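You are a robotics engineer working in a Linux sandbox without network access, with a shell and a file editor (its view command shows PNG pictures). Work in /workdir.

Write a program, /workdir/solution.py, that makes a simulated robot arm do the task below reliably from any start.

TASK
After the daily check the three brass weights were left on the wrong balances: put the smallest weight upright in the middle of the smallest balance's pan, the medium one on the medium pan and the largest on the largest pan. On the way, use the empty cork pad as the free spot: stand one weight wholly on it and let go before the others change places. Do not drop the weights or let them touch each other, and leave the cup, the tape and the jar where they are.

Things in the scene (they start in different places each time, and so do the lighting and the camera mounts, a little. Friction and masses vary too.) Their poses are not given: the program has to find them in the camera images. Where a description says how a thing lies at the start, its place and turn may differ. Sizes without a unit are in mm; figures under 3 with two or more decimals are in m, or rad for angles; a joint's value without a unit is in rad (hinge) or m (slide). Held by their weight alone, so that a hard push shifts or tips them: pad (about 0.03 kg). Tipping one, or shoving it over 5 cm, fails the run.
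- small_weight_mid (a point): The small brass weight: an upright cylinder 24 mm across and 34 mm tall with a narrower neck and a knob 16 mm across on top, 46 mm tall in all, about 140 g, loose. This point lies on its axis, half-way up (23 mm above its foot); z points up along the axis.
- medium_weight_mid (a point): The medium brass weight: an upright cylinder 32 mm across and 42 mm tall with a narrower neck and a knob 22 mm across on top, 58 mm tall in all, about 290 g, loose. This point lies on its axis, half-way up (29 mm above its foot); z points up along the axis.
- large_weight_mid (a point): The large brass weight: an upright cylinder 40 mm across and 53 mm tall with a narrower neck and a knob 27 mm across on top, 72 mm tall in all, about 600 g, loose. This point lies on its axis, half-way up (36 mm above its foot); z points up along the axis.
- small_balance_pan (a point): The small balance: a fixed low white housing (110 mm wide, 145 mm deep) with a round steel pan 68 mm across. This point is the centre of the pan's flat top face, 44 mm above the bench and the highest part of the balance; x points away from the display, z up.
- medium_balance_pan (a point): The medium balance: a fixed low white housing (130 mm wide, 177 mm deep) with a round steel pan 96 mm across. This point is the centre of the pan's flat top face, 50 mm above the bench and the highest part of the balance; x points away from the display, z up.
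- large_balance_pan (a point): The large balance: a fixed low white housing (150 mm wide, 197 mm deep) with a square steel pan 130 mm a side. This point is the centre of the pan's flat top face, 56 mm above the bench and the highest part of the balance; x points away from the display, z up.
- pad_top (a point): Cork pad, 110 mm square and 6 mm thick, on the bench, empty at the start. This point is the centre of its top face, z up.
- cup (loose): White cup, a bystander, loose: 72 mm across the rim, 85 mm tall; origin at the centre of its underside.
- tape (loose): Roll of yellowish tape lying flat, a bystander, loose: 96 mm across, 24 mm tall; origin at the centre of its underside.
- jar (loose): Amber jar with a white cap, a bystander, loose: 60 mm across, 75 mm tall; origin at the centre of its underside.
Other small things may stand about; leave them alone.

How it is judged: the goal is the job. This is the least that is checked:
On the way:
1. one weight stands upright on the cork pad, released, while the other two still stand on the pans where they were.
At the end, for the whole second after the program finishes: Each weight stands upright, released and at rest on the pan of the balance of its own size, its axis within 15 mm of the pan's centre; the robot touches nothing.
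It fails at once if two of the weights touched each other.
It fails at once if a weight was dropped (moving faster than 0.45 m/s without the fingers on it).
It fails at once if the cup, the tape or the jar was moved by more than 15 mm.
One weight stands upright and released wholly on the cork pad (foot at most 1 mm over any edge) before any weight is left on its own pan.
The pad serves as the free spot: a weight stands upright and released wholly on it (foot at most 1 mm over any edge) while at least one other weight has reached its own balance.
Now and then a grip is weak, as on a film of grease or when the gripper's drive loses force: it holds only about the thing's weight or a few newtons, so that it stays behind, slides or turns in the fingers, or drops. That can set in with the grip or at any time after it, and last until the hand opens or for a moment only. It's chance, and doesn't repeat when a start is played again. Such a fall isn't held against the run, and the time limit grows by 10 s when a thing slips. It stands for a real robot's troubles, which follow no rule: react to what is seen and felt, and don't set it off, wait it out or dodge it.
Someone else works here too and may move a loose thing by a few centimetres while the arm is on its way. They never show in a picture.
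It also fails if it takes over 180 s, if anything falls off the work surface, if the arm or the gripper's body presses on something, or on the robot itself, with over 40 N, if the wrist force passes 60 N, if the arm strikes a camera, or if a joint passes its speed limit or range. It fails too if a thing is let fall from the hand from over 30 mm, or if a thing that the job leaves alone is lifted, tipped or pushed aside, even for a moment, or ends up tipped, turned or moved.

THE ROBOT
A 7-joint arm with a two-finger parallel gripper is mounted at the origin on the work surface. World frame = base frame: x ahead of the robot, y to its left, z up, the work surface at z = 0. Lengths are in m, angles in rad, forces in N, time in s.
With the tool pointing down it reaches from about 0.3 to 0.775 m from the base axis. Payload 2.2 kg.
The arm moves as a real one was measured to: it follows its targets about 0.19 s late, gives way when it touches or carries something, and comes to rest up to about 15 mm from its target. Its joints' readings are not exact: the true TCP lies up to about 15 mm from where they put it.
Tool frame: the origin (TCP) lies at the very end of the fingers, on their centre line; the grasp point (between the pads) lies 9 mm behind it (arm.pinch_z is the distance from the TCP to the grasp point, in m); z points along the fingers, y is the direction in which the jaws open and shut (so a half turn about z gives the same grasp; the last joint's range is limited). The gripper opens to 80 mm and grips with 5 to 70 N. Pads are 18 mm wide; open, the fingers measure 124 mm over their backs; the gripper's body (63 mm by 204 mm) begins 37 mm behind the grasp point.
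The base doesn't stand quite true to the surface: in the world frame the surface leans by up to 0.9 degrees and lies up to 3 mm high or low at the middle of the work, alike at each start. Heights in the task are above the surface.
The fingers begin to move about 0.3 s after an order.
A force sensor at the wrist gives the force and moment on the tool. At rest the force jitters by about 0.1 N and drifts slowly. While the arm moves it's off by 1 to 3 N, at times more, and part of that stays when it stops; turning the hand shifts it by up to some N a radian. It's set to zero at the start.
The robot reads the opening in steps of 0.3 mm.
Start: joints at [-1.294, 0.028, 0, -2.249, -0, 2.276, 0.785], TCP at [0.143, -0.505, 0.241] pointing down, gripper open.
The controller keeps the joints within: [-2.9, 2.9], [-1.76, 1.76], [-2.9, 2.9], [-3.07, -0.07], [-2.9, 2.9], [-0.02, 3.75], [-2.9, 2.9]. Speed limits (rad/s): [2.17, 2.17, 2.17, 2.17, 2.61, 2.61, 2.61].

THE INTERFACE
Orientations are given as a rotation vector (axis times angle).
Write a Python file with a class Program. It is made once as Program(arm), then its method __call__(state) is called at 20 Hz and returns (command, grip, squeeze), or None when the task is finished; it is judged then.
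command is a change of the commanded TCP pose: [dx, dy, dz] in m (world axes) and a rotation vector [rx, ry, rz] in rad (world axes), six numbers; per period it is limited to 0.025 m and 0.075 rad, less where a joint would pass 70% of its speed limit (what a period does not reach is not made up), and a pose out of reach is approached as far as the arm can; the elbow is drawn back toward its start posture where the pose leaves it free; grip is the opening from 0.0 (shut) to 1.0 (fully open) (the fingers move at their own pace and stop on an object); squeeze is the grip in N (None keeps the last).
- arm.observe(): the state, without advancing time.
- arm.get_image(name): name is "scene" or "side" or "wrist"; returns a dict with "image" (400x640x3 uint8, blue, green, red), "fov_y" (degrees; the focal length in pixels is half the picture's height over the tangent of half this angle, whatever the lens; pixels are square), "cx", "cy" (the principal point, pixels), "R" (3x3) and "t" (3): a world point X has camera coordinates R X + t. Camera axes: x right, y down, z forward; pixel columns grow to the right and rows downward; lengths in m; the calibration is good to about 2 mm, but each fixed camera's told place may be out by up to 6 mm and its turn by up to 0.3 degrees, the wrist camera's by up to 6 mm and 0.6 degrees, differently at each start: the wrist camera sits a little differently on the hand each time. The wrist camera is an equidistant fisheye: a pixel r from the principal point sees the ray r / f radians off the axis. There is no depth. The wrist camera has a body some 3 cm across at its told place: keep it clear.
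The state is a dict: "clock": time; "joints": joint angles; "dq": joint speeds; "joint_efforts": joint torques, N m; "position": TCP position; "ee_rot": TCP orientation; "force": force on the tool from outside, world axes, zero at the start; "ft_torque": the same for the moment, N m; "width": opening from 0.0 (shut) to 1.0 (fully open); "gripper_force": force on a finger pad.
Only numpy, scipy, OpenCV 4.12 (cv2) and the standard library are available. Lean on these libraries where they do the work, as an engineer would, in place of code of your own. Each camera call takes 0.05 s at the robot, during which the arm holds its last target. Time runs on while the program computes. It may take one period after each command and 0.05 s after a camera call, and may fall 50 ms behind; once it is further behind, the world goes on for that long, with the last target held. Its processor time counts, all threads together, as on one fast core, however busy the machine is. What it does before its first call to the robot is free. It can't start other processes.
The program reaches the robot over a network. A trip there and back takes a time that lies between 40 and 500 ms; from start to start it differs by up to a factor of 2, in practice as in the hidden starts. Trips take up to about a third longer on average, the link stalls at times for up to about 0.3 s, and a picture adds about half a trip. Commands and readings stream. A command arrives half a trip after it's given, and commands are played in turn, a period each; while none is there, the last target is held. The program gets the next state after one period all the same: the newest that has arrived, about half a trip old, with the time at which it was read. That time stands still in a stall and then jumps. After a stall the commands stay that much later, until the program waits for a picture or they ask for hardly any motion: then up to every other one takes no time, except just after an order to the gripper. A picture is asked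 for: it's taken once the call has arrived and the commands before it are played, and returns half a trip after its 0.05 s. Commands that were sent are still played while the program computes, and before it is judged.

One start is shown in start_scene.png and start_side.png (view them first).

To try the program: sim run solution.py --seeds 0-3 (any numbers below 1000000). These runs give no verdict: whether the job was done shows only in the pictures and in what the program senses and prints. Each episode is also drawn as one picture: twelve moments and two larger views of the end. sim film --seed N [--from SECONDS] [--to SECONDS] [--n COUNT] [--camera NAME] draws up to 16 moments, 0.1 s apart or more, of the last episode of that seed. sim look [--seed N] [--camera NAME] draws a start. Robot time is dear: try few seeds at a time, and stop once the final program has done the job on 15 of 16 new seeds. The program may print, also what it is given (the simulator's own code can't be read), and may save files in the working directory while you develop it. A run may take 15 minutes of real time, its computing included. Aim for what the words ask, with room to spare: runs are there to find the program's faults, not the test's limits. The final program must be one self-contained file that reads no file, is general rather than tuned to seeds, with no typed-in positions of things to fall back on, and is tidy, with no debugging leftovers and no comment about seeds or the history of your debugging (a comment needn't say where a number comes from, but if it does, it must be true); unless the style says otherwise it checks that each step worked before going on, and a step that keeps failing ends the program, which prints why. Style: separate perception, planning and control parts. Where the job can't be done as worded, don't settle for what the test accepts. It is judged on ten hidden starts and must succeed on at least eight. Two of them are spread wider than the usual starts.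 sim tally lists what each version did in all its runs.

View /workdir/start_scene.png

View /workdir/start_side.png

```bash
cd /workdir; ls -la; sim --help; sim run --help; sim look --help; sim film --help; nproc; python3 -V
```

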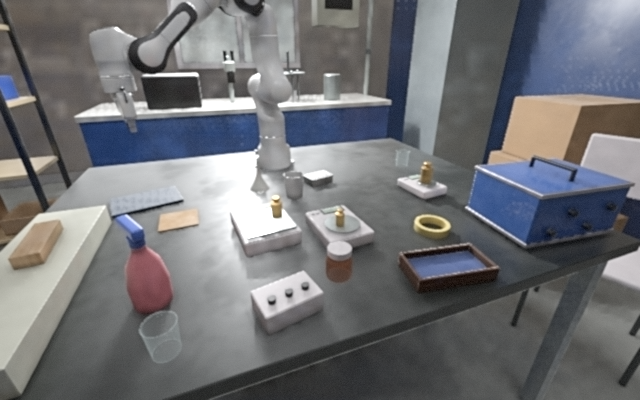

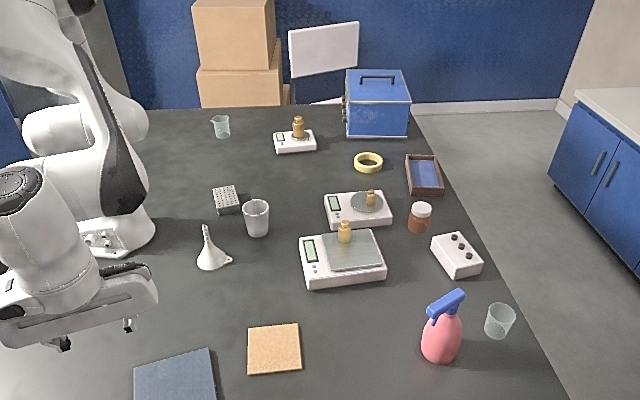

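```text
total 712
drwxr-xr-x  3 agent agent   4096 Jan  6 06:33 .
drwxr-xr-x 23 root  root    4096 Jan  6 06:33 ..
drwxr-xr-x  2 agent agent   4096 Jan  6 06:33 pics
-rw-r--r--  1 agent agent 339035 Jan  1  1970 start_scene.png
-rw-r--r--  1 agent agent 375093 Jan  1  1970 start_side.png
usage: sim [-h] {run,look,film,tally} ...

positional arguments:
  {run,look,film,tally}

options:
  -h, --help            show this help message and exit
usage: sim run [-h] [--seeds SEEDS] [--film] program

positional arguments:
  program

options:
  -h, --help     show this help message and exit
  --seeds SEEDS
  --film
usage: sim look [-h] [--seed SEED] [--camera CAMERA]

options:
  -h, --help       show this help message and exit
  --seed SEED
  --camera CAMERA
usage: sim film [-h] [--seed SEED] [--from START] [--to STOP] [--n N]
                [--camera CAMERA]

options:
  -h, --help       show this help message and exit
  --seed SEED
  --from START
  --to STOP
  --n N
  --camera CAMERA
4
Python 3.13.15
```

```bash
cd /workdir; for s in 0 1 2; do sim look --seed $s; done; sim look --seed 0 --camera wrist; ls pics; sim tally; python3 -c "import cv2,scipy,numpy;print(cv2.__version__,scipy.__version__,numpy.__version__)"; pip list 2>/dev/null
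```

```text
picture: /workdir/pics/look_1.png
picture: /workdir/pics/look_2.png
picture: /workdir/pics/look_3.png
picture: /workdir/pics/look_4.png
look_1.png
look_2.png
look_3.png
look_4.png
no runs yet
4.12.0 1.16.1 2.3.5
```

View /workdir/pics/look_1.png

View /workdir/pics/look_2.png

View /workdir/pics/look_3.png

View /workdir/pics/look_4.png

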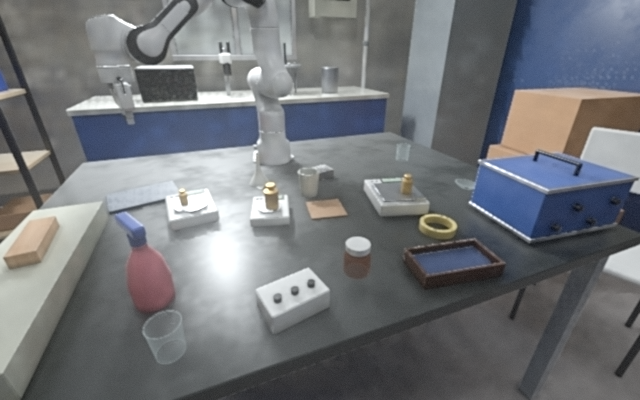

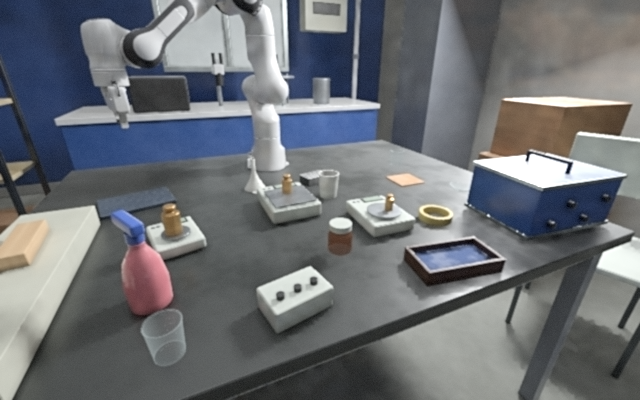

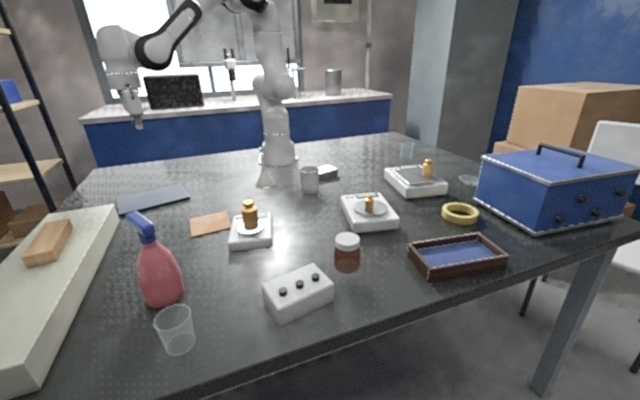

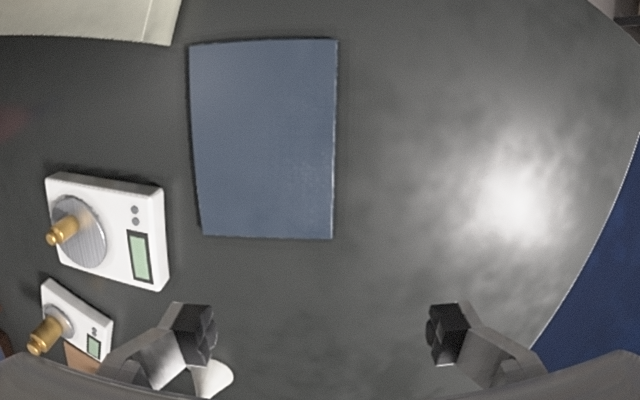

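```bash
mkdir -p /workdir/dev/data; cd /workdir; cat > dev/probe.py <<'E'
import numpy as np, pickle, time, os
from scipy.spatial.transform import Rotation as Ro
class Program:
    def __init__(s, arm):
        s.arm=arm; s.g=s.run(); s.log=[]; s.shots=[]
    def shot(s,n):
        a=s.arm.observe(); im=s.arm.get_image(n); b=s.arm.observe()
        s.shots.append((n,im,a,b))
    def move(s,p,R,T,grip=1.0):
        p0,R0=s.p.copy(),s.R
        rv=(R*R0.inv()).as_rotvec(); n=int(T*20); last=0
        for i in range(1,n+1):
            u=i/n; u=u**3*(10-15*u+6*u*u)
            yield (list(np.r_[(p-p0)*(u-last),rv*(u-last)]),grip,None); last=u
        s.p,s.R=p,R
        for i in range(20): yield ([0]*6,grip,None)
    def run(s):
        st=s.st; s.p=np.array(st['position']); s.R=Ro.from_rotvec(st['ee_rot'])
        print(st, s.arm.pinch_z, [a for a in dir(s.arm) if a[0]!='_'])
        for n in ('scene','side','wrist'): s.shot(n)
        for n,im,a,b in s.shots: print(n,{k:v for k,v in im.items() if k!='image'},a['clock'],b['clock'])
        for az in (-0.9,-0.45,0,0.45,0.9):
            p=np.array([0.46*np.cos(az),0.46*np.sin(az),0.27])
            R=Ro.from_euler('z',az)*Ro.from_euler('x',np.pi)
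            yield from s.move(p,R,1.5)
            s.shot('wrist'); print(p, s.st['position'], s.st['force'])
        s.shot('scene'); s.shot('side')
        pickle.dump((s.shots,s.log),open('/workdir/dev/data/p_%d.pkl'%time.time(),'wb'))
    def __call__(s,st):
        s.st=st
        c=next(s.g,None); s.log.append((st,c)); return c
E
sim run dev/probe.py --seeds 0-2; ls dev/data pics
```

```text
seed 0: ran (15.42 s)
  peaks (forces smoothed over 0.04 s; joint_speed as a share of its limit): {'wrist_N': 0.92, 'joint_speed': 0.18}
  printed:
    {'clock': 0.0, 'joints': array([-1.29405445e+00,  2.66042437e-02,  1.12244342e-04, -2.24813862e+00,
           -8.73827684e-08,  2.27646180e+00,  7.85406441e-01]), 'dq': array([-0.00289558, -0.0011683 , -0.00237545, -0.00036284,  0.0011689 ,
            0.00439867,  0.00035698]), 'joint_efforts': array([ -0.11020985, -28.75840232,  -0.05798869,  20.71736914,
             0.47446838,   2.21329532,  -0.0339669 ]), 'position': array([ 0.14360032, -0.50536465,  0.24199766]), 'ee_rot': array([ 2.50588384e+00, -1.89305349e+00,  2.15650401e-03]), 'force': array([0., 0., 0.]), 'ft_torque': array([-0.00190081, -0.00122952, -0.00285913]), 'gripper_force': 0.0, 'width': 0.9994285714285716} 0.0088 ['PlanningError', 'get_image', 'observe', 'pinch_z']
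    scene {'fov_y': 67.34243907479738, 'cx': 321.2419089553266, 'cy': 194.38144225544292, 'R': array([[ 0.37055492,  0.92874477,  0.01105451],
           [ 0.39832473, -0.14815118, -0.90520088],
           [-0.83906285,  0.33982993, -0.42484016]]), 't': array([-0.21754089, -0.14776232,  1.37300619])} 0.0 0.1167
    side {'fov_y': 50.29465988047229, 'cx': 320.6505568361078, 'cy': 199.67986122002506, 'R': array([[ 0.99672081, -0.08053013,  0.00790794],
           [-0.04254145, -0.60463875, -0.79536294],
           [ 0.06883213,  0.79241837, -0.60608189]]), 't': array([-0.55440307,  0.08820483,  1.19241954])} 0.1167 0.25
    wrist {'fov_y': 63.000871178590316, 'cx': 325.4258405747467, 'cy': 201.5011637950491, 'R': array([[-0.9621128 , -0.27264848, -0.00132666],
           [-0.25497389,  0.89799849,  0.35859033],
           [-0.09657777,  0.34534261, -0.93349409]]), 't': array([-0.00263635,  0.44309769,  0.52754719])} 0.25 0.4417
    [ 0.28594059 -0.36033038  0.27      ] [ 0.29043902 -0.36693312  0.26776485] [-0.61452169  0.10083643 -0.37253222]
    [ 0.41420567 -0.20008415  0.27      ] [ 0.41412121 -0.20057141  0.26895905] [-1.26148599 -0.25294616 -0.17875074]
    [0.46 0.   0.27] [ 0.46058178 -0.0008592   0.26915805] [-1.18762041 -0.58227776 -0.20312387]
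    [0.41420567 0.20008415 0.27      ] [0.41547644 0.19901214 0.26921021] [-1.562772   -1.42449278  0.04201691]
    [0.28594059 0.36033038 0.27      ] [0.28802808 0.35945125 0.2691414 ] [-1.62182025e+00 -1.83102505e+00 -1.52623666e-03]
seed 1: ran (15.3 s)
  peaks (forces smoothed over 0.04 s; joint_speed as a share of its limit): {'wrist_N': 0.88, 'joint_speed': 0.18}
  printed:
    {'clock': 0.0, 'joints': array([-1.29405037e+00,  2.66079793e-02,  1.06559756e-04, -2.24814267e+00,
            1.06408612e-06,  2.27647258e+00,  7.85398384e-01]), 'dq': array([-0.00248072, -0.00011468,  0.00303729,  0.00209149,  0.00152502,
            0.00224519,  0.00116978]), 'joint_efforts': array([ -0.10903616, -28.74966893,  -0.05379022,  20.72776527,
             0.48224797,   2.21664955,  -0.03410364]), 'position': array([ 0.14359972, -0.50536522,  0.24199488]), 'ee_rot': array([ 2.50588825e+00, -1.89304560e+00,  2.16092743e-03]), 'force': array([0., 0., 0.]), 'ft_torque': array([ 0.00282141, -0.00645526,  0.00190986]), 'gripper_force': 0.0, 'width': 0.9994285714285716} 0.0088 ['PlanningError', 'get_image', 'observe', 'pinch_z']
    scene {'fov_y': 67.34243907479738, 'cx': 321.2419089553266, 'cy': 194.38144225544292, 'R': array([[ 0.39915681,  0.91675667,  0.01520016],
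           [ 0.36234971, -0.14249552, -0.92108507],
           [-0.84224493,  0.37316516, -0.38906457]]), 't': array([-0.24092021, -0.1320119 ,  1.36581723])} 0.0 0.1083
    side {'fov_y': 50.29465988047229, 'cx': 320.6505568361078, 'cy': 199.67986122002506, 'R': array([[ 0.9945402 , -0.10212941, -0.02143293],
           [-0.07973333, -0.61119005, -0.7874575 ],
           [ 0.06732297,  0.78486706, -0.6159962 ]]), 't': array([-0.54798283,  0.11349704,  1.19175701])} 0.1083 0.2417
    wrist {'fov_y': 63.000871178590316, 'cx': 325.4258405747467, 'cy': 201.5011637950491, 'R': array([[-0.96211275, -0.27264869, -0.00132669],
           [-0.2549741 ,  0.89799843,  0.35859032],
           [-0.09657782,  0.34534259, -0.93349409]]), 't': array([-0.00263144,  0.4430968 ,  0.52755256])} 0.2417 0.3833
    [ 0.28594059 -0.36033038  0.27      ] [ 0.29048078 -0.36694675  0.26773641] [ 0.10654795  0.41461915 -0.0980708 ]
    [ 0.41420567 -0.20008415  0.27      ] [ 0.41414237 -0.20056242  0.26896303] [0.41227055 0.76207509 0.24066039]
    [0.46 0.   0.27] [ 0.46058677 -0.00085856  0.26915002] [0.60772953 1.23376965 0.04999397]
    [0.41420567 0.20008415 0.27      ] [0.41548143 0.19901351 0.26920141] [0.45344283 1.52747245 0.09364847]
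    [0.28594059 0.36033038 0.27      ] [0.28801258 0.35946593 0.2691416 ] [-0.03146181  1.72367365 -0.04983828]
seed 2: ran (16.3 s)
  peaks (forces smoothed over 0.04 s; joint_speed as a share of its limit): {'wrist_N': 0.95, 'joint_speed': 0.18}
  printed:
    {'clock': 0.0, 'joints': array([-1.29404489e+00,  2.66081189e-02,  1.09181386e-04, -2.24813900e+00,
           -3.37069272e-06,  2.27647585e+00,  7.85401100e-01]), 'dq': array([ 0.00171   ,  0.00101727,  0.00167434, -0.00243114,  0.00117479,
            0.00079759,  0.00029281]), 'joint_efforts': array([ -0.11036741, -28.75768519,  -0.06684297,  20.71727388,
             0.47686098,   2.21388804,  -0.04341344]), 'position': array([ 0.14360395, -0.50536629,  0.2419967 ]), 'ee_rot': array([ 2.50589070e+00, -1.89303118e+00,  2.16633021e-03]), 'force': array([0., 0., 0.]), 'ft_torque': array([ 0.00071056,  0.00370705, -0.002019  ]), 'gripper_force': 0.0, 'width': 0.9994285714285716} 0.0088 ['PlanningError', 'get_image', 'observe', 'pinch_z']
    scene {'fov_y': 67.34243907479738, 'cx': 321.2419089553266, 'cy': 194.38144225544292, 'R': array([[ 0.3567436 ,  0.93407549, -0.01539407],
           [ 0.38562871, -0.16224882, -0.90827629],
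           [-0.85089629,  0.31808536, -0.41808755]]), 't': array([-0.19916711, -0.15332158,  1.38754561])} 0.0 0.2333
    side {'fov_y': 50.29465988047229, 'cx': 320.6505568361078, 'cy': 199.67986122002506, 'R': array([[ 0.99542333, -0.09474999,  0.01244284],
           [-0.05051907, -0.63226849, -0.7731005 ],
           [ 0.08111848,  0.76893367, -0.63416149]]), 't': array([-0.56526839,  0.08761412,  1.19646792])} 0.2333 0.45
    wrist {'fov_y': 63.000871178590316, 'cx': 325.4258405747467, 'cy': 201.5011637950491, 'R': array([[-0.96211288, -0.27264821, -0.00132669],
           [-0.25497366,  0.89799859,  0.35859025],
           [-0.09657763,  0.34534256, -0.93349412]]), 't': array([-0.00262864,  0.44308596,  0.52755771])} 0.45 0.6583
    [ 0.28594059 -0.36033038  0.27      ] [ 0.29041349 -0.36695848  0.26776239] [ 0.33713689  0.03073158 -0.08035465]
    [ 0.41420567 -0.20008415  0.27      ] [ 0.41388885 -0.20090481  0.26872288] [-0.19592566  0.16448892  0.22587481]
    [0.46 0.   0.27] [ 0.4605704  -0.00092492  0.26909739] [ 0.00369679  0.13621792 -0.18725584]
    [0.41420567 0.20008415 0.27      ] [0.41556398 0.19880386 0.26901679] [-0.07529458  0.19023722  0.07860132]
    [0.28594059 0.36033038 0.27      ] [0.28807069 0.35940307 0.26907363] [ 0.09205063  0.51026935 -0.07377082]
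seed 0 drawn, picture: /workdir/pics/film_3_0.png
seed 1 drawn, picture: /workdir/pics/film_3_1.png
seed 2 drawn, picture: /workdir/pics/film_3_2.png
3 run
dev/data:
p_1799217318.pkl
p_1799217321.pkl
p_1799217326.pkl

pics:
film_3_0.png
film_3_1.png
film_3_2.png
look_1.png
look_2.png
look_3.png
look_4.png
```

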